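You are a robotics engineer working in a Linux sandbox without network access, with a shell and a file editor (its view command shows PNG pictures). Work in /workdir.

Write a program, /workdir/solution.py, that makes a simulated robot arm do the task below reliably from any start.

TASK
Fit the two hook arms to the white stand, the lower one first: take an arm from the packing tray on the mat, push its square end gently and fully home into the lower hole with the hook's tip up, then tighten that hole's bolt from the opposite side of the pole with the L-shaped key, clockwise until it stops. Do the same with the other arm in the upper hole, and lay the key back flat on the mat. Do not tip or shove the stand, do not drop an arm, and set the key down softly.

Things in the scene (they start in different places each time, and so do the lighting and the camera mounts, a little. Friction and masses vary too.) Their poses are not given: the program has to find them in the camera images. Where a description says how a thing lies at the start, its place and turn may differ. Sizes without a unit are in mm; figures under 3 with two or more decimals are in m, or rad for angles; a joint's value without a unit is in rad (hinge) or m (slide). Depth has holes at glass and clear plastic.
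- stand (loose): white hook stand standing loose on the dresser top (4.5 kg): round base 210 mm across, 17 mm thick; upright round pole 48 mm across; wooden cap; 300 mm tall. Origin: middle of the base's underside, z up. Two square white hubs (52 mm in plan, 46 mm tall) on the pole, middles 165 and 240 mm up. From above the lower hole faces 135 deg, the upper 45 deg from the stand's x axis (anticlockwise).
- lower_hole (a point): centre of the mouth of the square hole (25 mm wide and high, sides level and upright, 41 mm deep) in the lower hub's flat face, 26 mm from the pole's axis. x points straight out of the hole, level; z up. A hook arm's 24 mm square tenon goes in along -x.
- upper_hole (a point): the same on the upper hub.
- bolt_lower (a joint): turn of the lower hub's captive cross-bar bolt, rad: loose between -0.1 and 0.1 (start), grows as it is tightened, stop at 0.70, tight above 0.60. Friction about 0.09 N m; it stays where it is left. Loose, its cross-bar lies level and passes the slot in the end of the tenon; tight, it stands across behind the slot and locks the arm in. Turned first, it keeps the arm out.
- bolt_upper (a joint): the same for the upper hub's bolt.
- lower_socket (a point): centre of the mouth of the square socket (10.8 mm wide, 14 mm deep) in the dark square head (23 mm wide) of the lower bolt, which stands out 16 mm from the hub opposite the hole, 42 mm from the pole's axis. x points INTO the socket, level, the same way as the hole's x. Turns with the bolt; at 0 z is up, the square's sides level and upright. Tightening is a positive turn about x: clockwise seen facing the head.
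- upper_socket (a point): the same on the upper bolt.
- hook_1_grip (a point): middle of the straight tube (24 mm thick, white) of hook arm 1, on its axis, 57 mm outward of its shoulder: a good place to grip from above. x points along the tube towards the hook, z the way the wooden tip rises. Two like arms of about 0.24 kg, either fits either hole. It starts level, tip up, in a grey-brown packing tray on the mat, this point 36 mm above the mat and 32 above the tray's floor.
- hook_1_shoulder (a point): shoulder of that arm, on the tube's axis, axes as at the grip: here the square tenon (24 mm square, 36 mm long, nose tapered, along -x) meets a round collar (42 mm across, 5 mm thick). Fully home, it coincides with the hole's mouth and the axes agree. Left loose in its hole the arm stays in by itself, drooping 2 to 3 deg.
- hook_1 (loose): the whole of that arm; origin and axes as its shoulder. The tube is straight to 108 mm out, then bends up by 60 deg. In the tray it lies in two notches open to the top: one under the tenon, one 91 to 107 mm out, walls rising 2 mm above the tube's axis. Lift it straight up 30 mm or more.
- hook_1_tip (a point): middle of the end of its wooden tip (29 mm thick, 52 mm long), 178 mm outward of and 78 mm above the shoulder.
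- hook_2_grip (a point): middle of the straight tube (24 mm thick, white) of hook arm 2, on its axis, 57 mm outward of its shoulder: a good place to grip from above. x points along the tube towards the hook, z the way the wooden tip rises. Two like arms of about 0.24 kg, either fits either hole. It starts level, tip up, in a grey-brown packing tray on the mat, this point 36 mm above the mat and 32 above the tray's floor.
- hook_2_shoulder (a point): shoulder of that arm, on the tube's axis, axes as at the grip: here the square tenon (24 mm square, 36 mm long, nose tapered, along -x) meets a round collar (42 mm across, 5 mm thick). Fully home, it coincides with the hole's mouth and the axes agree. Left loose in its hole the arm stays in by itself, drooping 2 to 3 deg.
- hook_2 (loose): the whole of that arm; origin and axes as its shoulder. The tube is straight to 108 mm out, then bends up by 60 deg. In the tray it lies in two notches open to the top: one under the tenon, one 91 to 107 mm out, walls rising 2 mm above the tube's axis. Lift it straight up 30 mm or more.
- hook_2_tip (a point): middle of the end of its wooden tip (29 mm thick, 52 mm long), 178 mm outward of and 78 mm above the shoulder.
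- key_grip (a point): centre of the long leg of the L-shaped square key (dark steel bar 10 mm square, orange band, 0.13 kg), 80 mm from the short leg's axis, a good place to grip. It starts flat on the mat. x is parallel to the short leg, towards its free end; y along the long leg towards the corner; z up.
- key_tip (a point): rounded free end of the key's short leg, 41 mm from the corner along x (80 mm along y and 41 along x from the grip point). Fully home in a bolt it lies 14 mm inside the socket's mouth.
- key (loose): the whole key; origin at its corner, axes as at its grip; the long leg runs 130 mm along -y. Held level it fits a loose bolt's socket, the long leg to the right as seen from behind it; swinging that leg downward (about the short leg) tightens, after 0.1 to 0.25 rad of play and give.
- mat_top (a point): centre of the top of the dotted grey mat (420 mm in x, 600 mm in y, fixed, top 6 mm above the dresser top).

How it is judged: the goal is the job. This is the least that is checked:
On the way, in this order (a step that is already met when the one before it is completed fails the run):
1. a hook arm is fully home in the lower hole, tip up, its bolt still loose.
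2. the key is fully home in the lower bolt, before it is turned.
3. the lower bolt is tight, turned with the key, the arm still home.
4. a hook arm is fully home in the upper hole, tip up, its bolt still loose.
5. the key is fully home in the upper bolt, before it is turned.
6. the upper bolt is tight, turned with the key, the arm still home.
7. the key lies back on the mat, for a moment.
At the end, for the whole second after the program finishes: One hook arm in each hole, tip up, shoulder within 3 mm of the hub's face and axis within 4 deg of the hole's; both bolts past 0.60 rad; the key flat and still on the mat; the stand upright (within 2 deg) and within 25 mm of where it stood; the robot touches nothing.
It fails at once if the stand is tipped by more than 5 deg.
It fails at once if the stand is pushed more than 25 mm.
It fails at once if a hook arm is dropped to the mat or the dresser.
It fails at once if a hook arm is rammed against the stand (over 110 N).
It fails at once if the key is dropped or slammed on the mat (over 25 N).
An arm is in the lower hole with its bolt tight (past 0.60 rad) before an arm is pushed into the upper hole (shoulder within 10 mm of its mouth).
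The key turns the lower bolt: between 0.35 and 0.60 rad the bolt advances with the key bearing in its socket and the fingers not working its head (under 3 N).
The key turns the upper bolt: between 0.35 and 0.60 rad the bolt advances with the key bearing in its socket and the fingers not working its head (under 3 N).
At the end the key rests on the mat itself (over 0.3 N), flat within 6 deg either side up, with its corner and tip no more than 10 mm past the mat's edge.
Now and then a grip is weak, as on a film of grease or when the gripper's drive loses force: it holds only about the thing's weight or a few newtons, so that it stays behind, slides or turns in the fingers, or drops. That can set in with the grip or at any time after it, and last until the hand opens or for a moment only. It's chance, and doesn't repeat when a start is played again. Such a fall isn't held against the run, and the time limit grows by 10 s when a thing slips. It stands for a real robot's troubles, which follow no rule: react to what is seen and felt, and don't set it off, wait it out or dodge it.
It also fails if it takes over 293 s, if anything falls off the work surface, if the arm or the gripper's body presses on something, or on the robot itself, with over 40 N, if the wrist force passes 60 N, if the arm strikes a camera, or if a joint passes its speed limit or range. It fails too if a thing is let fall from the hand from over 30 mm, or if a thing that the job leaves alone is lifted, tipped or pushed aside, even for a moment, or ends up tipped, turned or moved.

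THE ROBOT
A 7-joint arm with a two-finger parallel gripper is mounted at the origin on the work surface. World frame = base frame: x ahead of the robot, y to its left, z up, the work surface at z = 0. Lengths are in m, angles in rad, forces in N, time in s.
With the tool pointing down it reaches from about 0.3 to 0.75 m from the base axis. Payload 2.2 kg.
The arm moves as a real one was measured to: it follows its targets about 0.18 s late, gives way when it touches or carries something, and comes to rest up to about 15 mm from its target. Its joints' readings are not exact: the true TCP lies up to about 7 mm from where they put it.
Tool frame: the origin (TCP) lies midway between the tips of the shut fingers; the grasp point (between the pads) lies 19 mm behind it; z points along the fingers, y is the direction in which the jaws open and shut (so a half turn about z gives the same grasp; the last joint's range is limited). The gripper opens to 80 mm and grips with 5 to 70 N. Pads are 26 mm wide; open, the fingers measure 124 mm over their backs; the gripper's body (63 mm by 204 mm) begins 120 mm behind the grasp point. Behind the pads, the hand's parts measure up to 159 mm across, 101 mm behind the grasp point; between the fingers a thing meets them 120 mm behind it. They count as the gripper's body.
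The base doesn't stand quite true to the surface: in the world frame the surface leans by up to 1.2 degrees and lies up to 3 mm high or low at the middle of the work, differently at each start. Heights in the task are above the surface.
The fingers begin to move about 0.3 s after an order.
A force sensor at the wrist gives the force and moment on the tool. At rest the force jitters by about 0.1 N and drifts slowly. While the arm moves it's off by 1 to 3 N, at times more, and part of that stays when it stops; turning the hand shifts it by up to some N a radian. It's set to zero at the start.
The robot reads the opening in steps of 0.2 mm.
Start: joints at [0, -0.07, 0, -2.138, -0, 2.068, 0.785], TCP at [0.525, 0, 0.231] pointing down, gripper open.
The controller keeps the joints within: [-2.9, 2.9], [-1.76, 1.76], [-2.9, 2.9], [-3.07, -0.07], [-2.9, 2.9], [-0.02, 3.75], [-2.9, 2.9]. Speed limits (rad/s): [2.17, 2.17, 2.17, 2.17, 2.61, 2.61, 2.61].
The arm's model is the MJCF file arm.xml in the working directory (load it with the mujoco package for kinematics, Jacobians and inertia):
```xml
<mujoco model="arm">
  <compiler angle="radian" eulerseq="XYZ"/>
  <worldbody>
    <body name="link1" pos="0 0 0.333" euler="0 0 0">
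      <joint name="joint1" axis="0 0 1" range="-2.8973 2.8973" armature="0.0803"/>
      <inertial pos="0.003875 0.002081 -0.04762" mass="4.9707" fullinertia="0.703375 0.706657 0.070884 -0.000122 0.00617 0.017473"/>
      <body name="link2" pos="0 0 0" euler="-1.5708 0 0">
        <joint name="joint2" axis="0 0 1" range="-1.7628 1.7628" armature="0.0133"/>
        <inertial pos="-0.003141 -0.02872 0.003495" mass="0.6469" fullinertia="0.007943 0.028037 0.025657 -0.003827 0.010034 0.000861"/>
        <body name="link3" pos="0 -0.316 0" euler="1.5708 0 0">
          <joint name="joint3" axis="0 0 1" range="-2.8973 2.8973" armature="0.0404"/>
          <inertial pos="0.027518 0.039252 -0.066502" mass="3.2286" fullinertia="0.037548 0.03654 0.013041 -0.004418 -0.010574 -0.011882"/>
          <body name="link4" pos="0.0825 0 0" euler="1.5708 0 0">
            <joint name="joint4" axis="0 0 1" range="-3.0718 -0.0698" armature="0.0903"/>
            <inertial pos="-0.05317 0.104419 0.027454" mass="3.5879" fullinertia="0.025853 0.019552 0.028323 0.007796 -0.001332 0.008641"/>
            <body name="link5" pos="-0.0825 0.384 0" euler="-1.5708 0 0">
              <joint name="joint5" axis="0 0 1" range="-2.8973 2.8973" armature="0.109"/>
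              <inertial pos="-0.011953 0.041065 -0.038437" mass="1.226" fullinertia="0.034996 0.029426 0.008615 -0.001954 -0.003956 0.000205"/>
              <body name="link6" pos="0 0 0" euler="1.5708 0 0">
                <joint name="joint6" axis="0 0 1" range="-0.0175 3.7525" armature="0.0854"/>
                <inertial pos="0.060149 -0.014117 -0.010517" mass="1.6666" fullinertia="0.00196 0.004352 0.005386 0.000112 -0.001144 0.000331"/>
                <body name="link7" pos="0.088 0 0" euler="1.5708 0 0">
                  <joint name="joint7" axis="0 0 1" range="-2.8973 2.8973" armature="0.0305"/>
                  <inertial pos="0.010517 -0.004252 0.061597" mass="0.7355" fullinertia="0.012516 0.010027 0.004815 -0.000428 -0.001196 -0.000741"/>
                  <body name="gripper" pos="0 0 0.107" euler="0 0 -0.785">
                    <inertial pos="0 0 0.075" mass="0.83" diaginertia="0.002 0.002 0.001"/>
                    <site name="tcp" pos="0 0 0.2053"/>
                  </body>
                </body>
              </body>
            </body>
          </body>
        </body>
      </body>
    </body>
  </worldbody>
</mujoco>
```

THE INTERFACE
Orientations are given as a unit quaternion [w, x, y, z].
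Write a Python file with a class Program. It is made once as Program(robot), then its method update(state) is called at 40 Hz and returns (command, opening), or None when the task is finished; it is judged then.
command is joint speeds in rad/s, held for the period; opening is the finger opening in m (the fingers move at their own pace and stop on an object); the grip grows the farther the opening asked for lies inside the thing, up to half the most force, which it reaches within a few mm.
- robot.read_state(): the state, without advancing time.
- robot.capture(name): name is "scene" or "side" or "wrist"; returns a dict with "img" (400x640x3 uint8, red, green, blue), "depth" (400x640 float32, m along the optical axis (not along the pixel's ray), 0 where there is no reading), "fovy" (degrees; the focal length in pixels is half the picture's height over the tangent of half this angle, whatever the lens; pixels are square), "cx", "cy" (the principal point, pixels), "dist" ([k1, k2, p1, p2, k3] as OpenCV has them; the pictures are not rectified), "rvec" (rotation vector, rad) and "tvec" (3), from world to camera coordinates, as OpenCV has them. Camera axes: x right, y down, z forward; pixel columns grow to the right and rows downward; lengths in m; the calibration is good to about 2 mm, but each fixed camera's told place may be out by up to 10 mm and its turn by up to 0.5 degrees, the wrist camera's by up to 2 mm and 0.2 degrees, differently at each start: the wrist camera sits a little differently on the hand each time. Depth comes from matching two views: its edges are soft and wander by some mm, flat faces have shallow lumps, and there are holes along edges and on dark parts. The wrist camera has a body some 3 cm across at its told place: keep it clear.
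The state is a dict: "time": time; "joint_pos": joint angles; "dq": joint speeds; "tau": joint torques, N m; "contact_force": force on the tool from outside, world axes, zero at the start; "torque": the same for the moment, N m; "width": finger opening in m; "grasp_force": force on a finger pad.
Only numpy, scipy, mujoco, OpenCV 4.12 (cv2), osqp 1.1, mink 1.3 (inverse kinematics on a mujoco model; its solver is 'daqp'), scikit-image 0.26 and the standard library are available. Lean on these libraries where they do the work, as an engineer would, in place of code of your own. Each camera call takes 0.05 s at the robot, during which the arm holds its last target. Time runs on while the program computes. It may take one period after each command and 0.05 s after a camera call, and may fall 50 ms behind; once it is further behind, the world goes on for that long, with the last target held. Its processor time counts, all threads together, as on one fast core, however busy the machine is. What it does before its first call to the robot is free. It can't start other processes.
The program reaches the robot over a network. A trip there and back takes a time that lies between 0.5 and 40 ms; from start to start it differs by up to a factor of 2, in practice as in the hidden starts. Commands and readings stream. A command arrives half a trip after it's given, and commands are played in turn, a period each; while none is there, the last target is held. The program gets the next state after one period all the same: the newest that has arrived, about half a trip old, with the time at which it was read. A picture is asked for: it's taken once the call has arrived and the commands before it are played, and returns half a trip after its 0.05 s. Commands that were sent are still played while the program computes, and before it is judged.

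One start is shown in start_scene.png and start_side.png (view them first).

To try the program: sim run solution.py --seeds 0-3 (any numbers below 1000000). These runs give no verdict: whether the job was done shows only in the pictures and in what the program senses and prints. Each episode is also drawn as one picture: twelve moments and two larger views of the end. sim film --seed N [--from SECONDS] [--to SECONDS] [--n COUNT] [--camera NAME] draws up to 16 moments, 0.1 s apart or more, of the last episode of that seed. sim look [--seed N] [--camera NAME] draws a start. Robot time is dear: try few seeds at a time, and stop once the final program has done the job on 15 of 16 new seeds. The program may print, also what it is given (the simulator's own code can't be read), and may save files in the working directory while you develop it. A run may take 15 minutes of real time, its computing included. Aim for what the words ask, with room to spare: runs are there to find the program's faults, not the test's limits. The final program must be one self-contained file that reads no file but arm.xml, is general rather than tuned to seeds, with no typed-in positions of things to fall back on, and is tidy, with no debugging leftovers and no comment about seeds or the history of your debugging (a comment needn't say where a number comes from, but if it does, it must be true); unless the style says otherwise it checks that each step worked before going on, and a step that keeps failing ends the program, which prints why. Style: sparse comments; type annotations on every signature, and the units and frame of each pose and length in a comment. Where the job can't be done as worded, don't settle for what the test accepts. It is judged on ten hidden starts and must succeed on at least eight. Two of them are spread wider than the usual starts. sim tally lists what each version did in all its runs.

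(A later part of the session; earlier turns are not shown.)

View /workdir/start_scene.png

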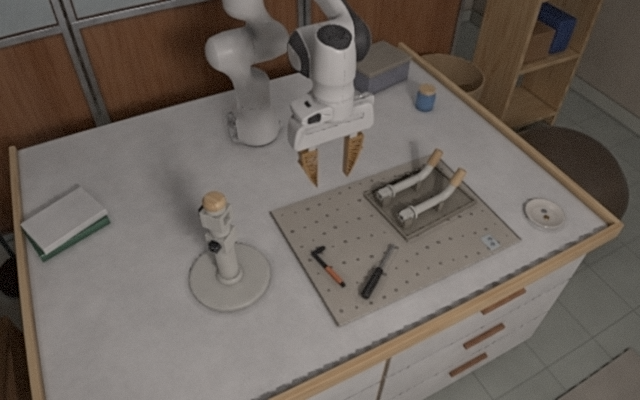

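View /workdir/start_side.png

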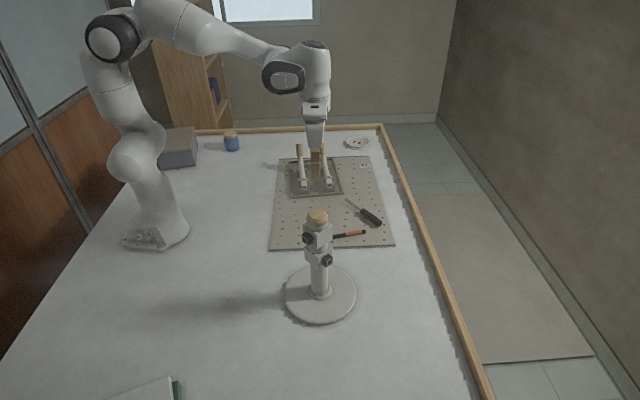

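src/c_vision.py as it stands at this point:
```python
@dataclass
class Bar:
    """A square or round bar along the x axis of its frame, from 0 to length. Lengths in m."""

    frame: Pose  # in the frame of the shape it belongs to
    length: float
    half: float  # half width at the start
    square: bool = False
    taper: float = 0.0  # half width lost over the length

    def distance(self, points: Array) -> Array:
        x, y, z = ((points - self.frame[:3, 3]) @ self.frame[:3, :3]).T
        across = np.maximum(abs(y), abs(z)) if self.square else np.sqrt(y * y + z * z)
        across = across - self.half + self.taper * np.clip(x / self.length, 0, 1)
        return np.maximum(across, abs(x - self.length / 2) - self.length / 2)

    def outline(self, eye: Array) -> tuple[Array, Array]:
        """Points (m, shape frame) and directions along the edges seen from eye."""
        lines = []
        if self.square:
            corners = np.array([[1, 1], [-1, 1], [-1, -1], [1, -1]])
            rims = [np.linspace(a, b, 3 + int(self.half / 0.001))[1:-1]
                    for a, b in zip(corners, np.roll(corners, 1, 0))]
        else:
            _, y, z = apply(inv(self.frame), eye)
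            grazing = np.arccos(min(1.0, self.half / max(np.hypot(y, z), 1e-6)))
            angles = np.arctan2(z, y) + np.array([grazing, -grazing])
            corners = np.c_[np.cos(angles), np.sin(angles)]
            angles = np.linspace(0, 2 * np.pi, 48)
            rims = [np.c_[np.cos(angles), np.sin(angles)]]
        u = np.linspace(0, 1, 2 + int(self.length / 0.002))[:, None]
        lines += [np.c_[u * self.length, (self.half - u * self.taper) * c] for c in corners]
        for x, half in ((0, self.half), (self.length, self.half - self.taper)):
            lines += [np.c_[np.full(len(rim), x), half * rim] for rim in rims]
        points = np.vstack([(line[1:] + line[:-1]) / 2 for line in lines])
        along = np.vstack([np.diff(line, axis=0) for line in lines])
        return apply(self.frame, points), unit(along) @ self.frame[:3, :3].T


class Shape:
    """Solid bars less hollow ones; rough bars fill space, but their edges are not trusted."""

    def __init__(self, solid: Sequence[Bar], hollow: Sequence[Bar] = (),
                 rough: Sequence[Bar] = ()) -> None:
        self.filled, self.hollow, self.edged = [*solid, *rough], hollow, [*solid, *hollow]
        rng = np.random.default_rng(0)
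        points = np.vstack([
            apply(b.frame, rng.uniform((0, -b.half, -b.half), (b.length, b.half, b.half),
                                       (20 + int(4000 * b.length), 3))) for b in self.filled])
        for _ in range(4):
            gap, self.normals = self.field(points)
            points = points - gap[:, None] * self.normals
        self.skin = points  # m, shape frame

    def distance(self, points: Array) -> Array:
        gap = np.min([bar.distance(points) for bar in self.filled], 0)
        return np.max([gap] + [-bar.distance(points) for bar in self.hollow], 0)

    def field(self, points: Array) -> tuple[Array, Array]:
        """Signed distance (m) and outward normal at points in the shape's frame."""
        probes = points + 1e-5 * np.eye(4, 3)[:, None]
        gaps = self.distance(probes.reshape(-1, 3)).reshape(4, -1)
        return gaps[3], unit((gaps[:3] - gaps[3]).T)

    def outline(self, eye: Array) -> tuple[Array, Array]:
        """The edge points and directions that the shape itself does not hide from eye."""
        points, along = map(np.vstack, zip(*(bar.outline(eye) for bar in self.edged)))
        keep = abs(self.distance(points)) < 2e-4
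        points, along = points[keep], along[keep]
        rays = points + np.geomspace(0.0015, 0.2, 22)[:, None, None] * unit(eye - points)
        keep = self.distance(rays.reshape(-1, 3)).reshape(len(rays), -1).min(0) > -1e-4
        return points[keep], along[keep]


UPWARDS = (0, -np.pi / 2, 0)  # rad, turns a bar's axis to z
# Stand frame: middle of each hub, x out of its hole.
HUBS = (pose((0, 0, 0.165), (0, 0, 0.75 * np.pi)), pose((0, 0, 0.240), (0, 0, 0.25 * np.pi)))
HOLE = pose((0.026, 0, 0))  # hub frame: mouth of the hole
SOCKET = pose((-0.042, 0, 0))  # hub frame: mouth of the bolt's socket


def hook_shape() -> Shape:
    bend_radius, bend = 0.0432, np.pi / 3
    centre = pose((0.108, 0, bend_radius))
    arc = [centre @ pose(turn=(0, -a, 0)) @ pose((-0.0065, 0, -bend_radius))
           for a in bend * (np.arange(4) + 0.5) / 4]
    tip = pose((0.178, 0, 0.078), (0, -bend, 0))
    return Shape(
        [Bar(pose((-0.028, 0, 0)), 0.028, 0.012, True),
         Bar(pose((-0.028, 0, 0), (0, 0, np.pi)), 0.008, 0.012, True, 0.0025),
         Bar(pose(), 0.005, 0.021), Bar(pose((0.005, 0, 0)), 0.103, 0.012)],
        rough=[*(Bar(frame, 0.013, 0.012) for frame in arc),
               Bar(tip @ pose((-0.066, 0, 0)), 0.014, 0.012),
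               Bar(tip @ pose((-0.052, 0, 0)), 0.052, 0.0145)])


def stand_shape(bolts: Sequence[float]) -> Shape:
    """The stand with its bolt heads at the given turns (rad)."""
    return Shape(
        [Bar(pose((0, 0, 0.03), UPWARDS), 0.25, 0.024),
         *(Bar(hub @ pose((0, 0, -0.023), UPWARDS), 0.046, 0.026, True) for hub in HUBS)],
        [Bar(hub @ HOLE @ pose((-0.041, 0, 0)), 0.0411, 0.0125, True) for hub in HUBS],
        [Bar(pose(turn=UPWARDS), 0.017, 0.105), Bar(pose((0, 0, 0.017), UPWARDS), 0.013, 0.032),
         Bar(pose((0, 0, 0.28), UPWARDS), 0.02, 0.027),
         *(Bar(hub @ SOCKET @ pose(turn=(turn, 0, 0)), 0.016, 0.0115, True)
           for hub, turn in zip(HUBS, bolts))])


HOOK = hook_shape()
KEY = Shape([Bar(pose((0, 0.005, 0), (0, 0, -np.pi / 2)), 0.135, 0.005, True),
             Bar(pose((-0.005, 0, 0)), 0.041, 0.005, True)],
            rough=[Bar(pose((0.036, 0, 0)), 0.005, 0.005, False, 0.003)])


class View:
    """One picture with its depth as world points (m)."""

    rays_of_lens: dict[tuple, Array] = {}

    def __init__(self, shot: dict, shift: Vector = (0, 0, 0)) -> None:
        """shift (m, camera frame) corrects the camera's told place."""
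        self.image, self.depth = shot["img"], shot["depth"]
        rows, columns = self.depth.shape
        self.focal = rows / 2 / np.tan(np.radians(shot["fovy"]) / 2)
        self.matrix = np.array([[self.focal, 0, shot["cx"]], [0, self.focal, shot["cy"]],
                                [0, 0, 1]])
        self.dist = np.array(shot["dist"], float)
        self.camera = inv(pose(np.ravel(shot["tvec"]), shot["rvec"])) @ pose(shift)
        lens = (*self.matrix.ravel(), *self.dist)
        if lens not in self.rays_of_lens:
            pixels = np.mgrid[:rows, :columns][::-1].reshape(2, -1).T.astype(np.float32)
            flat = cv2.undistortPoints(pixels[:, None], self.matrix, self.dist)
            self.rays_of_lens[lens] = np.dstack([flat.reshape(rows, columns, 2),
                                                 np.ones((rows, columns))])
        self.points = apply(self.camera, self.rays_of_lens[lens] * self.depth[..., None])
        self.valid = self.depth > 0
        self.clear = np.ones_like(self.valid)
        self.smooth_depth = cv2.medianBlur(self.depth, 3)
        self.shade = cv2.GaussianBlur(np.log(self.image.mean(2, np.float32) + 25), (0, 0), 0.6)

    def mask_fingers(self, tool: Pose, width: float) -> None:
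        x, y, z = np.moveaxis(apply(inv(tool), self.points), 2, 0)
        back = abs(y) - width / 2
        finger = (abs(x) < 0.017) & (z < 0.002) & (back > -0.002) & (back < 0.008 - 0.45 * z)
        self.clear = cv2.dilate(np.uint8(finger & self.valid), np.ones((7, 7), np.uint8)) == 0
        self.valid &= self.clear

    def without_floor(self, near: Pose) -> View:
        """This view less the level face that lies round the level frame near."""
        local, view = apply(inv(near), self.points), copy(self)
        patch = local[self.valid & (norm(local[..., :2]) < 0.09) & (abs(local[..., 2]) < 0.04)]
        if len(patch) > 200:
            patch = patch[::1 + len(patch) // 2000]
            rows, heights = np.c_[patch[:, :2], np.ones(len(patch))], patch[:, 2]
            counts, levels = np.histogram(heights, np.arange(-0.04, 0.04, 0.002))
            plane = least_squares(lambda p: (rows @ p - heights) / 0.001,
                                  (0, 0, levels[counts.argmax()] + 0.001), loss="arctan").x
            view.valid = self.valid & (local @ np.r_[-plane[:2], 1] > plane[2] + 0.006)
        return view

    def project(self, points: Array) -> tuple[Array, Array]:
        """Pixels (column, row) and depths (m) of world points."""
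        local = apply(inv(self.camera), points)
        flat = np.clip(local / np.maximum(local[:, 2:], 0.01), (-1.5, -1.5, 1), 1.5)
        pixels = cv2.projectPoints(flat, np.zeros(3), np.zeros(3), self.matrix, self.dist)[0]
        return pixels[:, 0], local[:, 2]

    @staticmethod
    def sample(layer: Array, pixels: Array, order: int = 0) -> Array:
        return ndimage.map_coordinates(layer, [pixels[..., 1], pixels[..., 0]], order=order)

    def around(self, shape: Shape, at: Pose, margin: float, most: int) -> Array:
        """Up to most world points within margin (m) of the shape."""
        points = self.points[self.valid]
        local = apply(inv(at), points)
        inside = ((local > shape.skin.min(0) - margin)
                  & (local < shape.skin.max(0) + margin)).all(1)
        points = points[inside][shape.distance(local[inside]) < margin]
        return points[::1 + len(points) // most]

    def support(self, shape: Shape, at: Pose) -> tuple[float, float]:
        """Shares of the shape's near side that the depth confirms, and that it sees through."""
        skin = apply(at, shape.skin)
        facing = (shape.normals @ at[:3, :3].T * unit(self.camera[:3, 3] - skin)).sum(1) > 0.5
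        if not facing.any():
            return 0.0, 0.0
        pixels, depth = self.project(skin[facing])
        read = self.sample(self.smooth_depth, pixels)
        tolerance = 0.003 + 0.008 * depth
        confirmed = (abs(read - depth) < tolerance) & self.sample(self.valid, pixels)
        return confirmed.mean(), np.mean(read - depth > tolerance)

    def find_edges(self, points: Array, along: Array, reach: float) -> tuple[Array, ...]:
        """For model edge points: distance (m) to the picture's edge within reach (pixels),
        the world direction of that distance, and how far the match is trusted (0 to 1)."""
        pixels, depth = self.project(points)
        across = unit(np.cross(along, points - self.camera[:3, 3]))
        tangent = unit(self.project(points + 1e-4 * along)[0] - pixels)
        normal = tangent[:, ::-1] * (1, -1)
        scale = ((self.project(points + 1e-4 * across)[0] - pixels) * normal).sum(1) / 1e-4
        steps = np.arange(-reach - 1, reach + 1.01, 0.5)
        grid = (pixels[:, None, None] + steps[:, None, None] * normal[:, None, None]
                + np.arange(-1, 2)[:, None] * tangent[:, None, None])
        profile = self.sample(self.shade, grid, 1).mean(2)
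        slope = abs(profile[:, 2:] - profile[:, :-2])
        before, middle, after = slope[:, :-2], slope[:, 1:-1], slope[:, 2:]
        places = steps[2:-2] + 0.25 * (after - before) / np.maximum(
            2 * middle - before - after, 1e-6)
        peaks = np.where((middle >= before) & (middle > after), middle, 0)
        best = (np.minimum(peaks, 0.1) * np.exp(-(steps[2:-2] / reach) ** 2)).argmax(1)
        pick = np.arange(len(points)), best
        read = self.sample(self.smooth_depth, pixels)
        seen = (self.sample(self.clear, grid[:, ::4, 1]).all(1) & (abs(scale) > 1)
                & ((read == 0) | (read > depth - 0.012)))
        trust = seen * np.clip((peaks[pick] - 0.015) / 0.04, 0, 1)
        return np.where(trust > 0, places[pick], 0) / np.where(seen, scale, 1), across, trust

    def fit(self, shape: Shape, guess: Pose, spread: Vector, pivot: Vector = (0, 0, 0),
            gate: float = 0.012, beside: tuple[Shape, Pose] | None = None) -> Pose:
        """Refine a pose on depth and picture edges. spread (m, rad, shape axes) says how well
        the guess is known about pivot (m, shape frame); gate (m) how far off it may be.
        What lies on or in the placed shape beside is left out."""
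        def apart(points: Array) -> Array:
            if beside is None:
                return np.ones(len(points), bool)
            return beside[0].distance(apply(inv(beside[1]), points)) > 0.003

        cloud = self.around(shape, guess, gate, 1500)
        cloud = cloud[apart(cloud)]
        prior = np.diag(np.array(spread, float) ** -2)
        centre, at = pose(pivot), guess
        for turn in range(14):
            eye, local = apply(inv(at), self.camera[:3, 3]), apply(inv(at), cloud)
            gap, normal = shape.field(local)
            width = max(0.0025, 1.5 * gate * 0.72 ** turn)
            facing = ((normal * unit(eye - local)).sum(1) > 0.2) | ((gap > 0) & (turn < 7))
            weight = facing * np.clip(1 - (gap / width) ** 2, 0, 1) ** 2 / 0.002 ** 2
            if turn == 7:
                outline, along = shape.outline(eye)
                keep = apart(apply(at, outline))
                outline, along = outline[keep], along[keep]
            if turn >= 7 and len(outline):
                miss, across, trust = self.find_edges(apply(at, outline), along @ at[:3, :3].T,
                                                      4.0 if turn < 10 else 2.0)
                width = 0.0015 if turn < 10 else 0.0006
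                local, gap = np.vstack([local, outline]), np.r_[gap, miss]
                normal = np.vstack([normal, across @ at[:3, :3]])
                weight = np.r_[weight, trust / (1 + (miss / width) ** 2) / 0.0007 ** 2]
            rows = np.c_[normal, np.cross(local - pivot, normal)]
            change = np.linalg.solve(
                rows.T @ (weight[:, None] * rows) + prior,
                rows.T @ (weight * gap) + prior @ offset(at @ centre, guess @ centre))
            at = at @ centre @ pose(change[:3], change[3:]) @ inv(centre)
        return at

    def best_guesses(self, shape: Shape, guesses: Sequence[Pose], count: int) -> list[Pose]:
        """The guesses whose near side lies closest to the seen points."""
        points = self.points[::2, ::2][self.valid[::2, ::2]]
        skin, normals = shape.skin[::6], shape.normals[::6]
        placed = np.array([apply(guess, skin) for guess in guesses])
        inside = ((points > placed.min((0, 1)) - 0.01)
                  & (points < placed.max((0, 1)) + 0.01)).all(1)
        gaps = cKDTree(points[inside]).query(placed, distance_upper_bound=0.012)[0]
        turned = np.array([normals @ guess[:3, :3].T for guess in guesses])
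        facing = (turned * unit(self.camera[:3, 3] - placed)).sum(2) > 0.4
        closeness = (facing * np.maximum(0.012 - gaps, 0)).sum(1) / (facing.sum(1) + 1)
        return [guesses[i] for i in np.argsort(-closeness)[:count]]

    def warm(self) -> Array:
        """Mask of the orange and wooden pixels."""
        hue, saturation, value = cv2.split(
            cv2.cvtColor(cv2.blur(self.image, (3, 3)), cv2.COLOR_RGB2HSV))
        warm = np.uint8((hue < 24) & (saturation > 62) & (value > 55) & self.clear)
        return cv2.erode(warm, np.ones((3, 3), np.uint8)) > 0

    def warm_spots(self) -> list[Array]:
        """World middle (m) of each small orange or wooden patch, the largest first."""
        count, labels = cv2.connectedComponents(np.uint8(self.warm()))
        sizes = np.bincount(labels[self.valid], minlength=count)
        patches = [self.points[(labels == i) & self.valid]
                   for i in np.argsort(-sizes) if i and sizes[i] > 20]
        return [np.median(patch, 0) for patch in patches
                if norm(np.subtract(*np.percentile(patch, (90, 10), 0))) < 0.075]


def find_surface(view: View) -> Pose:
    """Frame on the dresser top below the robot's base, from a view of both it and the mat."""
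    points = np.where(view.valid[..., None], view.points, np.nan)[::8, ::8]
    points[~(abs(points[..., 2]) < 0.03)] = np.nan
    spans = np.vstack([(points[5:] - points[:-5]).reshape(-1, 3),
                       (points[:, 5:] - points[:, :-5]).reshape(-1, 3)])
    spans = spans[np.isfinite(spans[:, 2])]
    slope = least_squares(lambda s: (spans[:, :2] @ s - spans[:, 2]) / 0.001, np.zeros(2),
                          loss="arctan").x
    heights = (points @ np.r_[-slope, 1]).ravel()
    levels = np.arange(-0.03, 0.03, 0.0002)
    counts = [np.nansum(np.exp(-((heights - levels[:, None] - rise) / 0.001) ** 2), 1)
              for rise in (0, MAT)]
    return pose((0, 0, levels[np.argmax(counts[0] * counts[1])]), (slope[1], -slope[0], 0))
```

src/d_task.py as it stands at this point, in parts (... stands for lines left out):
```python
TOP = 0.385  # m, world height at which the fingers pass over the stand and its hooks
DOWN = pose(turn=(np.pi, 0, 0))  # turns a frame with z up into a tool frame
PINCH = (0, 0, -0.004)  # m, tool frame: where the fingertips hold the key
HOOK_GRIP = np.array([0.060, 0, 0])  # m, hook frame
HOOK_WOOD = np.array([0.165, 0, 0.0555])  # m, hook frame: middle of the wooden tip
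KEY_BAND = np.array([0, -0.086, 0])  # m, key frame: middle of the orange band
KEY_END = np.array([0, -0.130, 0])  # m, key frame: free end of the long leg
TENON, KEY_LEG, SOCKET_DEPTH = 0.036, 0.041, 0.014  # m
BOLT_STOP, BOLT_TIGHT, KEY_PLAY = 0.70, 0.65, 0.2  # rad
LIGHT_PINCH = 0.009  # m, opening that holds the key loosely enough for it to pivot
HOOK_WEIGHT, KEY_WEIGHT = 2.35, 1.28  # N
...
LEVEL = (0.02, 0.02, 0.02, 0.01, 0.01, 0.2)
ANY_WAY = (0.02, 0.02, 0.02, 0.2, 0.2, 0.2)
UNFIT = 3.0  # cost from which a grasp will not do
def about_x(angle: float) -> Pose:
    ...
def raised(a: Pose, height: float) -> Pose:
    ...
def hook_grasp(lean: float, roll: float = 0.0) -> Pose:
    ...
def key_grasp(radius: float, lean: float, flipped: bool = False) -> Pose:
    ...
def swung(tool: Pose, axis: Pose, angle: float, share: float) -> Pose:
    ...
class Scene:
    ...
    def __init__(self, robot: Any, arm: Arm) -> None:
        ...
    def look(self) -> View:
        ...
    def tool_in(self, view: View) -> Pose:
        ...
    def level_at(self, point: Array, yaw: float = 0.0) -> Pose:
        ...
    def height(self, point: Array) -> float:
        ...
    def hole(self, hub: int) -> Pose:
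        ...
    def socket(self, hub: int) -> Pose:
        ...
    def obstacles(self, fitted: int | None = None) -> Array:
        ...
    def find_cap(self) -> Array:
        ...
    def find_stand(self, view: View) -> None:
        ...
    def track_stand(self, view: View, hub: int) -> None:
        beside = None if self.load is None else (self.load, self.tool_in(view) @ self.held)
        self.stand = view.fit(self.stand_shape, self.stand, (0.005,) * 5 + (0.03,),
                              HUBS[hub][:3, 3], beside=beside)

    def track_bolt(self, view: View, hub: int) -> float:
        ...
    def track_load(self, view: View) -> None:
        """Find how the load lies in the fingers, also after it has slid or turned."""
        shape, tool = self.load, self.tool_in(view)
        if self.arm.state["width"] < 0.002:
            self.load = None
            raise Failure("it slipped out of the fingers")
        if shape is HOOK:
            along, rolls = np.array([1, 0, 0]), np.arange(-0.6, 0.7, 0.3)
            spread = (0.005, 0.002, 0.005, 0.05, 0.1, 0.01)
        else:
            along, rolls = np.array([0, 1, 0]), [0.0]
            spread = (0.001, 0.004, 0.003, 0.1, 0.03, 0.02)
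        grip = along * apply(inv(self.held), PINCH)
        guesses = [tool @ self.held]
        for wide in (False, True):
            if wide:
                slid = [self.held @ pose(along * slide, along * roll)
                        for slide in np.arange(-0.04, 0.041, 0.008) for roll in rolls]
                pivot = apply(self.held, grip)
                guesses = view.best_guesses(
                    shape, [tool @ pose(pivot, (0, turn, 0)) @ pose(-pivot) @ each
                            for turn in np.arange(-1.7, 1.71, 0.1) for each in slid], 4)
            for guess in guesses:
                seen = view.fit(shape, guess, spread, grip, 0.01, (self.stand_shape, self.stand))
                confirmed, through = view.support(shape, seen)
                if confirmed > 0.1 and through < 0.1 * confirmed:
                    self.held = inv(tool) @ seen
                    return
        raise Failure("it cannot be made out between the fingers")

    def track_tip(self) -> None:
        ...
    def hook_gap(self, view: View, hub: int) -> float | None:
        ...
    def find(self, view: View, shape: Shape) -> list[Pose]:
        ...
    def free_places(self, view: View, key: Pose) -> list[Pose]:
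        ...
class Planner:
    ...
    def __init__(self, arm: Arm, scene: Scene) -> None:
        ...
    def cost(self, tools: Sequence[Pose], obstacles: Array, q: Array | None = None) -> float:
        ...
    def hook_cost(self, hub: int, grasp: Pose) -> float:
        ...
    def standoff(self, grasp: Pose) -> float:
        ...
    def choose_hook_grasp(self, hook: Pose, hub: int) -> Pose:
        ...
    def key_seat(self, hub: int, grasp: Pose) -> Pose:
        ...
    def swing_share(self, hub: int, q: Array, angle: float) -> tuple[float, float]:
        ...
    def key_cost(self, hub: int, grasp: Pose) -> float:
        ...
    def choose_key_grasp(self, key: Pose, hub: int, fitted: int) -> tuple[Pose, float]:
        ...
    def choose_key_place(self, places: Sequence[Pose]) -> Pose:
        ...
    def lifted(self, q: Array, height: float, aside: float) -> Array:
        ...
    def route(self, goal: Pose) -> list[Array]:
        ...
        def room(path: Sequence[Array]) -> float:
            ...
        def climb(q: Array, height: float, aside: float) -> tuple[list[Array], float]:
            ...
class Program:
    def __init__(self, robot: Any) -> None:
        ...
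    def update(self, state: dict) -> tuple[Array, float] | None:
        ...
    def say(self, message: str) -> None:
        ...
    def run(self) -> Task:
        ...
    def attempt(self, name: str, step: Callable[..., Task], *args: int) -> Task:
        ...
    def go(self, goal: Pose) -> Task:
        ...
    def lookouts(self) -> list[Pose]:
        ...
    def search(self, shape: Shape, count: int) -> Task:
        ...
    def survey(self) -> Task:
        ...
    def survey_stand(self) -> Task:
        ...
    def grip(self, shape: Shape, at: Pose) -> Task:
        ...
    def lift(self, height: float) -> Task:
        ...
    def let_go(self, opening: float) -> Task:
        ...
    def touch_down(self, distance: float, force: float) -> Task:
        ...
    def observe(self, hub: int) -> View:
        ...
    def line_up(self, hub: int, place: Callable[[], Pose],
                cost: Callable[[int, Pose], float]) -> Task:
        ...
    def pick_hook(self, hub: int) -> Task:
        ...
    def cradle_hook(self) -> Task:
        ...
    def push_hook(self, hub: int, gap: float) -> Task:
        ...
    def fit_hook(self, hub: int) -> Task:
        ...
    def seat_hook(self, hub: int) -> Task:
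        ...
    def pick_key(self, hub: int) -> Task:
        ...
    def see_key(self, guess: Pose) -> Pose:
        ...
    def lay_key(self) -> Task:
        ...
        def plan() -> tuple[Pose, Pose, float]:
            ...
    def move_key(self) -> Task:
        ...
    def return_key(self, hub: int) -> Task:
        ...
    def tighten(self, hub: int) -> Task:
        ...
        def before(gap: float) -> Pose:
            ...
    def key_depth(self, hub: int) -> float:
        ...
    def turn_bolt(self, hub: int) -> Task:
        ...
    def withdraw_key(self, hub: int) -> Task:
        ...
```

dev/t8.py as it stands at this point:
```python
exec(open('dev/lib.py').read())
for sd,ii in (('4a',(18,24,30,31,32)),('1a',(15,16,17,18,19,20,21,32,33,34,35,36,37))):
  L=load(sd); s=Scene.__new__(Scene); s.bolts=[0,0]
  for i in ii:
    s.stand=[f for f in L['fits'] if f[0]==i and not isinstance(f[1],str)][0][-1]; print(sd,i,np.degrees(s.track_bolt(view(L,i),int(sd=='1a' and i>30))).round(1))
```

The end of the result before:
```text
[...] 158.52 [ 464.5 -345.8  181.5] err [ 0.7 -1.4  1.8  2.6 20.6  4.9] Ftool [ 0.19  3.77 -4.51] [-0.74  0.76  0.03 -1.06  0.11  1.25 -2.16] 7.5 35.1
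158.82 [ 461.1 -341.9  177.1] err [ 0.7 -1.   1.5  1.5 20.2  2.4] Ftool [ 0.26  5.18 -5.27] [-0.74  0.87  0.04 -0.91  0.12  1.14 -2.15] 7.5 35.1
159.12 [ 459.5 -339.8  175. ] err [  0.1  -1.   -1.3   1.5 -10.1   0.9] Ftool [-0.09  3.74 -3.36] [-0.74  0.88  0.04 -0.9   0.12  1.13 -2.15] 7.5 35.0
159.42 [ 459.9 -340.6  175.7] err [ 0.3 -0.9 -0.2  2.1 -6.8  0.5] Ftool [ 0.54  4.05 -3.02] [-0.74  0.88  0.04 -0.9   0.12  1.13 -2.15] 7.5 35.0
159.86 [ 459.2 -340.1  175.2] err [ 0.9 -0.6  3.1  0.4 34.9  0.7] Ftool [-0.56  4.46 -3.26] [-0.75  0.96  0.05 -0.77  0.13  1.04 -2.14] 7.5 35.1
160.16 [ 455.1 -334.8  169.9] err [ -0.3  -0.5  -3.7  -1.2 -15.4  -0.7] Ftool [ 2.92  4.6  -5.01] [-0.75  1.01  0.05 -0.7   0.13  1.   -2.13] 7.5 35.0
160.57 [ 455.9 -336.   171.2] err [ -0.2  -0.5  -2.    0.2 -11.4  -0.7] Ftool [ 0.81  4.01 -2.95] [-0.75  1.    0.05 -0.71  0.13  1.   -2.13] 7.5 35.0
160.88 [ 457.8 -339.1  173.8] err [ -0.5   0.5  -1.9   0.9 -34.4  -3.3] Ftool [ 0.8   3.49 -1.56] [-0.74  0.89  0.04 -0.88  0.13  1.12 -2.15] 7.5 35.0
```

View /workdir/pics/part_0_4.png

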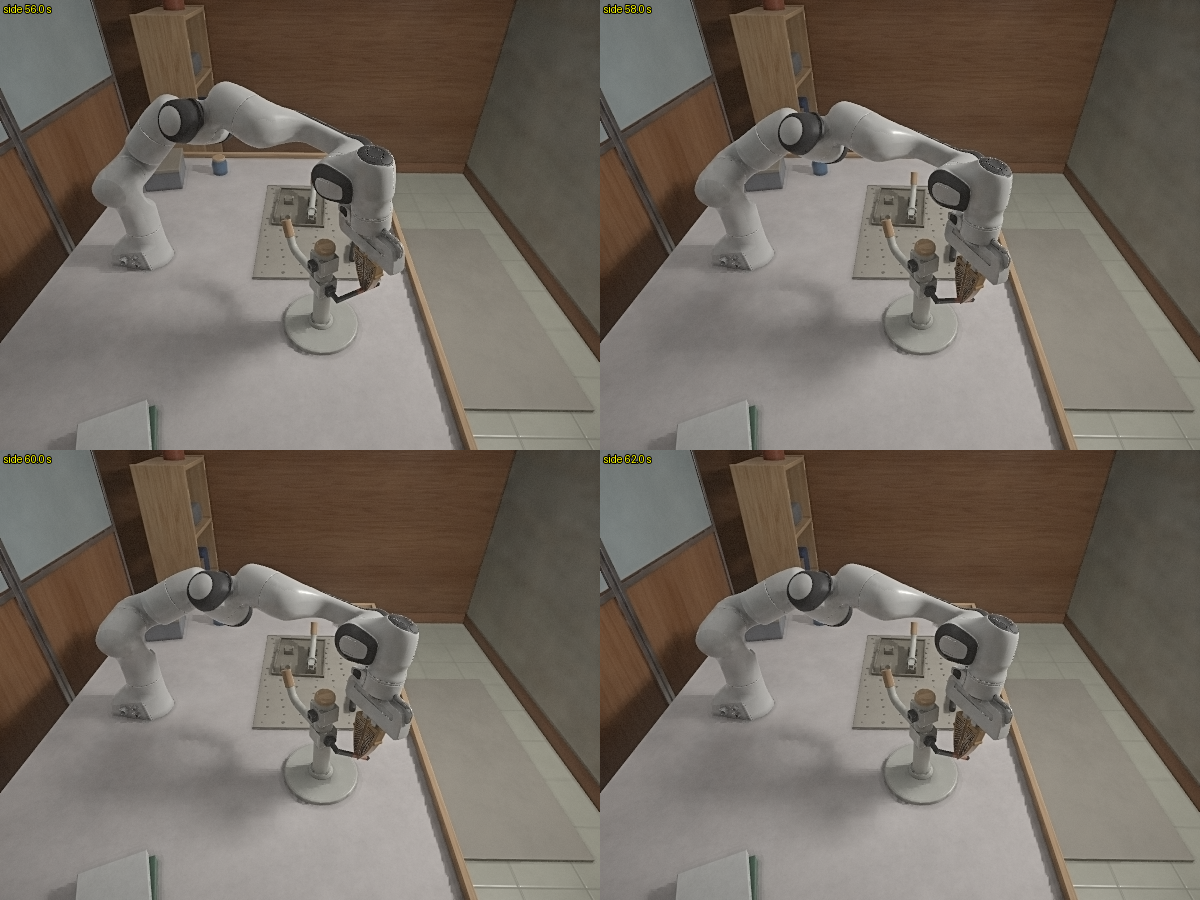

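```bash
cd /workdir; grep route data/s5.txt | tail -7; grep route data/s6.txt; python - <<'E'
exec(open('dev/rep.py').read())
rep('src/c_vision.py','''        self.valid = self.depth > 0
        self.clear = np.ones_like(self.valid)
        self.smooth_depth = cv2.medianBlur(self.depth, 3)
''','''        self.smooth_depth = cv2.medianBlur(self.depth, 3)
        # Readings on a step in depth float between the near and the far side.
        step = cv2.morphologyEx(self.smooth_depth, cv2.MORPH_GRADIENT, np.ones((3, 3)))
        self.valid = step < 11 * self.depth / self.focal
        self.clear = np.ones_like(self.valid)
''',
'gate: float = 0.012, beside: tuple[Shape, Pose] | None = None)','gate: float = 0.012, beside: Sequence[tuple[Shape, Pose]] = ())',
'''            if beside is None:
                return np.ones(len(points), bool)
            return beside[0].distance(apply(inv(beside[1]), points)) > 0.003
''','''            keep = np.ones(len(points), bool)
            for other, place in beside:
                keep &= other.distance(apply(inv(place), points)) > 0.003
            return keep
''','the placed shape beside','the placed shapes beside',
'''        """Up to most world points within margin (m) of the shape."""
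        points = self.points[self.valid]
''','''        """Up to most world points within margin (m) of the shape, spread evenly."""
        points = self.points[self.valid]
''','''        points = points[inside][shape.distance(local[inside]) < margin]
        return points[::1 + len(points) // most]
''','''        inside = np.flatnonzero(inside)[::1 + inside.sum() // 20000]
        points = points[inside][shape.distance(local[inside]) < margin]
        if len(points) <= most:
            return points
        area = np.cumsum(norm(points - self.camera[:3, 3]) ** 2)
        return points[np.searchsorted(area, np.linspace(0, area[-1], most, endpoint=False))]
''','np.ones((7, 7), np.uint8)','np.ones((9, 9), np.uint8)')
rep('src/d_task.py','(self.stand_shape, self.stand))','[(self.stand_shape, self.stand)])',
'''        beside = None if self.load is None else (self.load, self.tool_in(view) @ self.held)
        self.stand = view.fit(self.stand_shape, self.stand, (0.005,) * 5 + (0.03,),
                              HUBS[hub][:3, 3], beside=beside)
''','''        for gate, yaw in ((0.014, 0.008), (0.004, 0.03)):
            beside = [(HOOK, self.hole(each)) for each in range(self.fitted)]
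            if self.load is not None:
                beside.append((self.load, self.tool_in(view) @ self.held))
            self.stand = view.fit(self.stand_shape, self.stand, (0.005,) * 5 + (yaw,),
                                  HUBS[hub][:3, 3], gate, beside)
''')
E
cat > dev/t9.py <<'E'
exec(open('dev/lib.py').read()); r=np.random.default_rng(0); ims=[]
L=load(6); F=[f for f in L['fits'] if f[0]==33 and not isinstance(f[1],str)][0]; im=np.zeros((1300,500,3),'u1')
for i in (5,13,33,20):
    S=[f for f in L['fits'] if f[0]==i and not isinstance(f[1],str)][0][-1]; v=view(L,i); P=apply(inv(S),v.points[v.valid]); R=norm(P[:,:2]); k=(R<.12)&(P[:,2]>-.005)&(P[:,2]<.31)
    im[(1260-P[k,2]*4e3).astype(int),(R[k]*4e3).astype(int)]=255
    print([(z,round(np.median(R[k&(abs(P[:,2]-z/1e3)<.001)&(R<.045)])*1e3,1)) for z in (20,24,28,32,36,270,274,278,282,286,290,294,297)],np.median(P[k&(R>.05)&(R<.09)&(P[:,2]<.03),2]),np.median(P[k&(R<.015)&(P[:,2]>.28),2]))
for sd in (4,6,7):
  L=load(sd); txt=L['say']; up=[int(l.split('[')[1].split(']')[0]) for l in txt if 'arm: ok' in l]+[99]; hb=[int(l.split('[')[1].split(']')[0]) for l in txt if 'back: ok' in l]+[99]
  for f in L['fits']:
    i=f[0]
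    if isinstance(f[1],str) or i==5: continue
    v=view(L,i); s=Scene.__new__(Scene); s.mount=L['mount']; s.stand_shape=stand_shape(f[1]); s.fitted=sum(i>u for u in up); hub=int(i>hb[0]); s.load=None
    o=[g for g in L['fits'] if g[0]==i and isinstance(g[1],str)]
    if L['shots'][i][2]['width']<.03: s.load=shp(o[0][1]); s.held=inv(s.tool_in(v))@o[0][2]
    g=f[2] if not (sd==6 and i in(36,39)) else F[-1]
    s.stand=g; t=time.time(); s.track_stand(v,hub); t=time.time()-t; X=s.stand; H=HUBS[hub]; e=[]
    for k in range(5):
        s.stand=X@pose(r.uniform(-1,1,3)*(.008,.008,.005),(0,0,r.uniform(-.04,.04))); s.track_stand(v,hub); e.append(fmt(inv(X@H)@s.stand@H))
    print(sd,i,o[0][1],s.load is None,'vs guess',fmt(inv(g@H)@X@H).round(1),'vs old',fmt(inv(f[-1]@H)@X@H).round(1),'spread',np.abs(e).max(0).round(1),round(t,2))
E
python dev/t9.py 2>&1 | grep -v -e Warn -e 'return\|ret =' | sed 's/np.float64//g'
```

```text
 100.2 [35]    . route top 0.22 room 28 q [-0.2   1.11 -0.57 -0.58  0.58  1.64  2.77]
 122.0 [41]    . route top 0.45 room 28 q [-0.05  0.08 -0.   -2.59 -1.38  3.01 -0.91]
 146.8 [43]    . route top 0.15 room 24 q [ 0.7   0.52 -0.44 -1.78  0.17  2.2   2.77]
 156.1 [47]    . route top 0.22 room 29 q [ 0.3   1.09 -1.24 -0.86  0.92  1.45  2.77]
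 169.9 [53]    . route top 0.31 room 18 q [ 0.06  0.02 -0.   -2.67 -0.09  2.89 -2.04]
 184.4 [55]    . route top 0.31 room 24 q [-0.59  0.23 -0.   -1.8  -0.05  2.23 -1.95]
 204.8 [60]    . route top 0.39 room 42 q [-0.07  0.03 -0.   -2.66 -1.5   3.05 -0.78]
   0.0 [1]    . route top 0.37 room 182 q [ 0.25 -0.35 -0.   -2.08 -0.    1.73  0.78]
   2.1 [4]    . route top 0.37 room 77 q [-0.61 -0.04 -0.   -1.75 -0.    1.72  0.17]
   5.3 [5]    . route top 0.37 room 21 q [ 1.25  0.36 -0.74 -2.09  0.07  2.28  2.77]
  16.1 [9]    . route top 0.15 room 29 q [-0.44 -0.29 -0.   -2.66 -0.1   2.56  1.06]
  30.1 [16]    . route top 0.22 room 16 q [ 0.03  0.19 -0.   -2.32 -0.03  2.5  -2.2 ]
  41.7 [18]    . route top 0.18 room 41 q [-0.38  0.64 -0.   -1.3  -0.03  1.93  2.62]
  60.3 [23]    . route top 0.15 room 43 q [ 0.03  0.2  -0.   -2.3  -0.05  2.47 -2.17]
  72.6 [25]    . route top 0.15 room 21 q [ 0.76  0.54 -0.33 -1.71 -0.03  2.16  2.77]
  82.8 [29]    . route top 0.23 room 29 q [ 0.15  0.42 -0.4  -1.52 -0.03  1.82  2.77]
 107.8 [36]    . route top 0.39 room 19 q [-0.09  0.08 -0.   -2.65 -0.77  3.14 -1.56]
 127.1 [38]    . route top 0.39 room 46 q [-0.66  0.15 -0.   -1.98 -0.06  2.5  -2.22]
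 152.6 [45]    . route top 0.39 room 36 q [-0.08  0.09 -0.   -2.58 -1.32  3.02 -1.04]
[(20, (nan)), (24, (nan)), (28, (nan)), (32, (nan)), (36, (nan)), (270, (nan)), (274, (nan)), (278, (nan)), (282, (nan)), (286, (25.7)), (290, (24.3)), (294, (23.0)), (297, (19.9))] 0.01749140135592555 0.2993330696808967
[(20, (34.3)), (24, (31.7)), (28, (27.1)), (32, (24.4)), (36, (nan)), (270, (nan)), (274, (nan)), (278, (nan)), (282, (nan)), (286, (nan)), (290, (nan)), (294, (nan)), (297, (nan))] 0.01711081010052394 nan
[(20, (34.5)), (24, (31.9)), (28, (27.1)), (32, (24.0)), (36, (nan)), (270, (24.3)), (274, (24.5)), (278, (25.3)), (282, (26.0)), (286, (26.0)), (290, (25.5)), (294, (23.2)), (297, (20.5))] 0.017146850754912246 nan
[(20, (34.2)), (24, (31.7)), (28, (27.5)), (32, (24.3)), (36, (24.1)), (270, (nan)), (274, (nan)), (278, (nan)), (282, (nan)), (286, (nan)), (290, (nan)), (294, (nan)), (297, (nan))] 0.017130622143007 nan
4 10 HOOK False vs guess [ 2.3 -5.9  1.7 -0.2 -0.3  0.8] vs old [ 0.   0.   0.1 -0.  -0.  -0. ] spread [0.  0.2 0.  0.1 0.  0.1] 0.13
4 13 HOOK False vs guess [-0.4  0.6  0.2 -0.   0.1 -0.5] vs old [-0.  -0.   0.1  0.   0.   0. ] spread [ 0.1 13.1  0.   0.   0.   0.6] 0.12
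4 15 HOOK True vs guess [-0.6  0.8  0.1  0.2 -0.   0.3] vs old [-0.1 -0.1  0.3  0.   0.1  0.2] spread [3.4 0.8 0.  0.  0.  1. ] 0.12
4 18 KEY False vs guess [-0.5  4.3 -2.4  0.2  0.7 -1. ] vs old [-0.  -0.1  0.1  0.   0.  -0.2] spread [0.1 0.  0.1 0.  0.  0.1] 0.12
4 19 KEY False vs guess [-0.2 -0.   0.5  0.   0.   0.3] vs old [ 0.  -0.   0.1  0.  -0.  -0. ] spread [0.  0.  0.  0.  0.  0.1] 0.12
4 20 KEY False vs guess [-0.1  0.   0.4  0.  -0.1  0.1] vs old [-0.   0.   0.  -0.   0.   0.1] spread [13.   4.   0.1  0.1  0.1  2.2] 0.12
4 21 KEY False vs guess [ 1.6 -0.7  0.1 -0.  -0.1  0. ] vs old [ 0. -0.  0. -0. -0. -0.] spread [0.  0.  0.  0.  0.  0.1] 0.13
4 22 KEY False vs guess [ 0.  -0.1  0.  -0.  -0.  -0.1] vs old [-0.  -0.   0.1  0.  -0.  -0.1] spread [12.   2.8  0.1  0.1  0.   4. ] 0.13
4 23 KEY False vs guess [ 0. -0.  0. -0. -0.  0.] vs old [-0.  0.  0.  0.  0.  0.] spread [0.1 0.  0.  0.  0.  0.1] 0.12
4 25 KEY False vs guess [ 0.9  1.4 -1.2  0.3 -0.1 -0. ] vs old [ 0. -0.  0.  0. -0. -0.] spread [0. 0. 0. 0. 0. 0.] 0.13
4 26 KEY False vs guess [ 0.1 -0.2  0.  -0.1 -0.1 -0. ] vs old [ 0.  -0.   0.1 -0.  -0.   0. ] spread [0. 0. 0. 0. 0. 0.] 0.14
4 27 KEY False vs guess [ 0.   0.   0.  -0.  -0.   0.1] vs old [ 0.1  0.   0.  -0.  -0.1  0. ] spread [0.1 0.  0.  0.  0.  0. ] 0.14
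4 28 KEY False vs guess [ 0.  -0.   0.1  0.  -0.1 -0. ] vs old [-0. -0.  0.  0. -0.  0.] spread [0.  0.  0.  0.  0.1 0. ] 0.13
4 29 KEY False vs guess [-0.  0.  0. -0.  0.  0.] vs old [-0. -0.  0.  0.  0.  0.] spread [0.1 0.  0.1 0.  0.  0. ] 0.15
4 31 KEY False vs guess [ 0.1  0.2 -0.1  0.1  0.  -0.3] vs old [ 0.  -0.1  0.   0.   0.  -0.3] spread [0.  0.1 0.  0.  0.  0.3] 0.12
4 32 KEY False vs guess [-0.  -0.4  0.1 -0.  -0.  -0. ] vs old [-0.  -0.   0.1 -0.  -0.  -0. ] spread [0. 0. 0. 0. 0. 0.] 0.14
4 33 KEY False vs guess [-0. -0.  0. -0. -0.  0.] vs old [ 0. -0.  0.  0. -0. -0.] spread [0.1 0.  0.  0.  0.  0. ] 0.14
4 34 KEY False vs guess [ 0.   0.   0.1 -0.  -0.   0. ] vs old [-0.   0.   0.1  0.  -0.   0. ] spread [0.  0.  0.1 0.  0.  0.1] 0.13
4 35 KEY False vs guess [-0.  0.  0.  0.  0. -0.] vs old [-0.  -0.   0.1 -0.  -0.  -0. ] spread [0. 0. 0. 0. 0. 0.] 0.14
4 36 KEY False vs guess [-0.  -1.8  1.2 -0.1 -0.   0.6] vs old [-0. -0.  0.  0.  0. -0.] spread [14.2  0.   0.   0.1  0.   0.3] 0.13
4 37 KEY False vs guess [ 0.  -0.  -0.   0.  -0.1 -0. ] vs old [-0.  -0.   0.1 -0.  -0.   0. ] spread [0. 0. 0. 0. 0. 0.] 0.13
4 38 KEY False vs guess [-0.  -0.1  0.1 -0.   0.1  0. ] vs old [-0.  -0.   0.  -0.   0.   0.1] spread [0. 0. 0. 0. 0. 0.] 0.15
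4 39 KEY False vs guess [ 0.  -0.  -0.   0.  -0.   0.1] vs old [-0. -0.  0.  0. -0.  0.] spread [0.  0.  0.1 0.  0.  0. ] 0.14
4 45 KEY False vs guess [-1.2 -3.4 -0.6 -0.   0.2  0.9] vs old [ 0.  -0.  -0.  -0.   0.  -0.1] spread [0.  0.  0.  0.  0.1 0.1] 0.12
4 46 KEY False vs guess [-0.4 -0.   0.6 -0.1  0.1  0.5] vs old [ 0.   0.  -0.  -0.   0.   0.1] spread [0.1 0.  0.  0.  0.  0.1] 0.12
4 47 KEY False vs guess [-0.2 -0.2  0.5 -0.  -0.  -0.2] vs old [-0.  -0.1  0.1  0.   0.1 -0.2] spread [ 0.  10.   0.1  0.1  0.1  0.2] 0.12
4 48 KEY False vs guess [ 0.6 -0.3 -0.1 -0.1 -0.1 -0.1] vs old [-0.  -0.   0.1  0.  -0.  -0.2] spread [0.  0.  0.1 0.  0.1 0.1] 0.12
6 10 HOOK False vs guess [ 1.4 -4.9  2.  -0.2 -0.2  0.5] vs old [-0.   0.   0.1 -0.  -0.  -0. ] spread [0.1 9.9 0.1 0.1 0.1 0.6] 0.13
6 13 HOOK False vs guess [-0.1  0.6 -0.2 -0.   0.1  0.1] vs old [ 0.  -0.1  0.  -0.  -0.   0.2] spread [ 0.3 11.   0.1  0.1  0.   1.5] 0.11
6 14 HOOK False vs guess [-0.  -0.2 -0.  -0.  -0.   0.1] vs old [ 0.  -0.   0.   0.  -0.   0.1] spread [ 0.3 11.2  0.1  0.1  0.1  2.6] 0.13
6 16 HOOK True vs guess [-0.1 -4.4 -0.2  0.  -0.1 -0.1] vs old [-0.2 -5.   0.3  0.1  0.2  0.1] spread [13.3  7.   0.1  0.1  0.1  1.6] 0.12
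6 19 KEY False vs guess [-1.8  2.5 -2.6  0.3  0.5 -0.7] vs old [-0.1 -0.1  0.1  0.   0.  -0.2] spread [0.  0.  0.  0.  0.  0.1] 0.12
6 20 KEY False vs guess [ 0.  -0.6  0.3 -0.  -0.1 -0.4] vs old [-0.1 -0.1  0.   0.1 -0.  -0.4] spread [0.1 0.  0.  0.  0.  0.1] 0.12
6 21 KEY False vs guess [-0.1 -0.3  0.3 -0.   0.   0.1] vs old [-0.1 -0.   0.1  0.   0.  -0.1] spread [13.7  2.3  0.1  0.1  0.   2.4] 0.12
6 22 KEY False vs guess [ 0.5 -3.2  0.9  0.1 -0.6  0.6] vs old [-0.1 -0.1  0.1  0.  -0.   0. ] spread [0.  0.  0.  0.  0.  0.1] 0.14
6 30 HOOK False vs guess [-1.4 -1.7  0.4 -0.6 -0.1 -0.1] vs old [ 0.   0.   0.  -0.1  0.   0.1] spread [ 0.2 12.8  0.2  0.2  0.1  1.1] 0.13
6 33 HOOK False vs guess [-0.2 -7.5  0.3  0.2  0.1 -0.1] vs old [ 0.1 -8.   0.2  0.3  0.2  0.4] spread [ 3.7 10.4  0.1  0.2  0.1  0.7] 0.13
6 35 HOOK True vs guess [ 8.  -9.6  0.1  0.1  0.   1.4] vs old [ 3.3 -4.3  0.5  0.1 -0.3  5.6] spread [8.9 8.9 0.1 0.1 0.2 1.2] 0.11
6 36 HOOK True vs guess [  4.7 -10.3   0.    0.1   0.2  -0.5] vs old [-1.6 -2.   0.3  0.1  0.1  4.6] spread [ 8.8 11.9  0.1  0.1  0.1  8. ] 0.12
6 39 KEY False vs guess [-14.5  -3.4  -0.9   0.1   0.7  -5.8] vs old [-9.2 -2.2  0.5  0.6 -0.2  4.4] spread [0.  0.  0.1 0.  0.  0. ] 0.14
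6 40 KEY False vs guess [-8.6 -2.1  0.6  0.5 -0.2  4.4] vs old [-0.1  0.   0.3 -0.  -0.1 -0. ] spread [0.1 0.  0.1 0.  0.  0. ] 0.14
6 41 KEY False vs guess [-0.5  0.1  0.2  0.  -0.1  0. ] vs old [-0.1  0.   0.3 -0.  -0.1 -0. ] spread [0.1 0.  0.1 0.  0.  0. ] 0.15
6 42 KEY False vs guess [-0.1  0.   0.3 -0.1 -0.  -0.1] vs old [-0.1  0.   0.3 -0.  -0.1 -0.1] spread [0.1 0.  0.1 0.  0.  0. ] 0.14
6 43 KEY False vs guess [ 0.4 -0.4  0.1 -0.  -0.  -0. ] vs old [-0.1  0.1  0.4 -0.1 -0.1 -0. ] spread [0.  0.  0.1 0.  0.  0. ] 0.14
6 44 KEY False vs guess [-0.6  0.7 -1.5 -0.  -0.3  0.3] vs old [-0.1 -0.   0.1  0.  -0.   0. ] spread [0.1 0.  0.1 0.  0.  0. ] 0.12
7 17 HOOK False vs guess [ 3.3 -7.4  0.7 -0.2 -0.2  1.2] vs old [ 0.1 -0.1  0.1  0.  -0.   0.2] spread [0.1 3.5 0.  0.1 0.  0.8] 0.13
7 20 HOOK False vs guess [-0.5  0.7  0.1  0.   0.1 -0.4] vs old [ 0.  -0.1  0.1  0.   0.   0.2] spread [0.1 3.  0.  0.  0.2 0.6] 0.14
7 22 HOOK True vs guess [-0.5 -1.4  0.2  0.1 -0.1 -1.2] vs old [ 0.1 -2.6  0.5  0.   0.1 -0.8] spread [0.4 2.6 0.1 0.1 0.1 0.9] 0.12
7 25 KEY False vs guess [-3.1  4.1 -2.2  0.1  0.5 -0.4] vs old [-0.2 -0.   0.1  0.   0.  -0.2] spread [0.1 0.1 0.1 0.  0.  0.3] 0.13
7 26 KEY False vs guess [0.1 0.1 0.2 0.  0.1 0.4] vs old [-0.   0.   0.2 -0.  -0.   0.1] spread [0.  0.  0.  0.  0.1 0.2] 0.12
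7 28 KEY False vs guess [-0.1  0.1 -0.2 -0.1 -0.  -0. ] vs old [-0.   0.   0.1 -0.  -0.1  0. ] spread [0.1 0.1 0.1 0.  0.  0.2] 0.15
7 29 KEY False vs guess [ 0.2 -0.3  0.3 -0.1 -0.1  0.1] vs old [ 0.   0.   0.1  0.  -0.1  0.1] spread [0.  0.  0.  0.  0.  0.2] 0.12
7 30 KEY False vs guess [ 0.2 -0.2  0.3  0.  -0.1  0.1] vs old [-0.   0.   0.2 -0.  -0.   0.1] spread [0.  0.  0.  0.  0.  0.1] 0.11
7 31 KEY False vs guess [ 1.6 -2.3  0.9  0.3 -0.7  0.3] vs old [-0.1 -0.   0.1  0.  -0.   0.1] spread [0. 0. 0. 0. 0. 0.] 0.14
7 39 HOOK False vs guess [-0.3 -2.3  2.  -0.8 -0.1 -0.4] vs old [ 0.   0.1  0.1 -0.   0.  -0.1] spread [ 0.1 13.5  0.1  0.1  0.   0.5] 0.12
7 42 HOOK False vs guess [ -0.1 -12.8   0.2   0.   -0.1  -0.8] vs old [  0.2 -13.    0.3   0.2  -0.1  -0.4] spread [16.3 15.5  0.1  0.1  0.1  3. ] 0.13
7 44 HOOK True vs guess [ 6.5 -8.5  0.4  0.1 -0.1 -1.4] vs old [ 3.5 -3.8  0.7  0.1  0.  -2. ] spread [13.  13.7  0.1  0.1  0.2  2.5] 0.11
7 47 KEY False vs guess [-6.8  6.7 -1.6  0.1  0.2 -0. ] vs old [-0.2  0.1  0.4  0.  -0.1  0.2] spread [15.7  0.1  0.1  0.1  0.1  1.9] 0.12
7 48 KEY False vs guess [ 0.2  0.1  0.5  0.  -0.   0.6] vs old [-0.2  0.1  0.6  0.  -0.1  0.2] spread [0.2 3.5 0.  0.1 0.  0.8] 0.11
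7 49 KEY False vs guess [-0.   4.5  0.7  0.1 -0.1 -0.2] vs old [-0.4  4.7  1.  -0.4 -0.2 -0.4] spread [0.2 4.5 0.1 0.1 0.1 0.8] 0.12
7 50 KEY False vs guess [-0.8  1.9 -2.5 -0.4 -0.5 -0.7] vs old [-0.2 -0.   0.9 -0.1 -0.1  0.2] spread [0.  0.  0.1 0.1 0.  0. ] 0.12
7 51 KEY False vs guess [-0.   0.5  0.6 -0.  -0.2  0.2] vs old [-0.2 -0.3  0.6  0.2 -0.1  0. ] spread [0.  0.  0.1 0.  0.  0. ] 0.12
```

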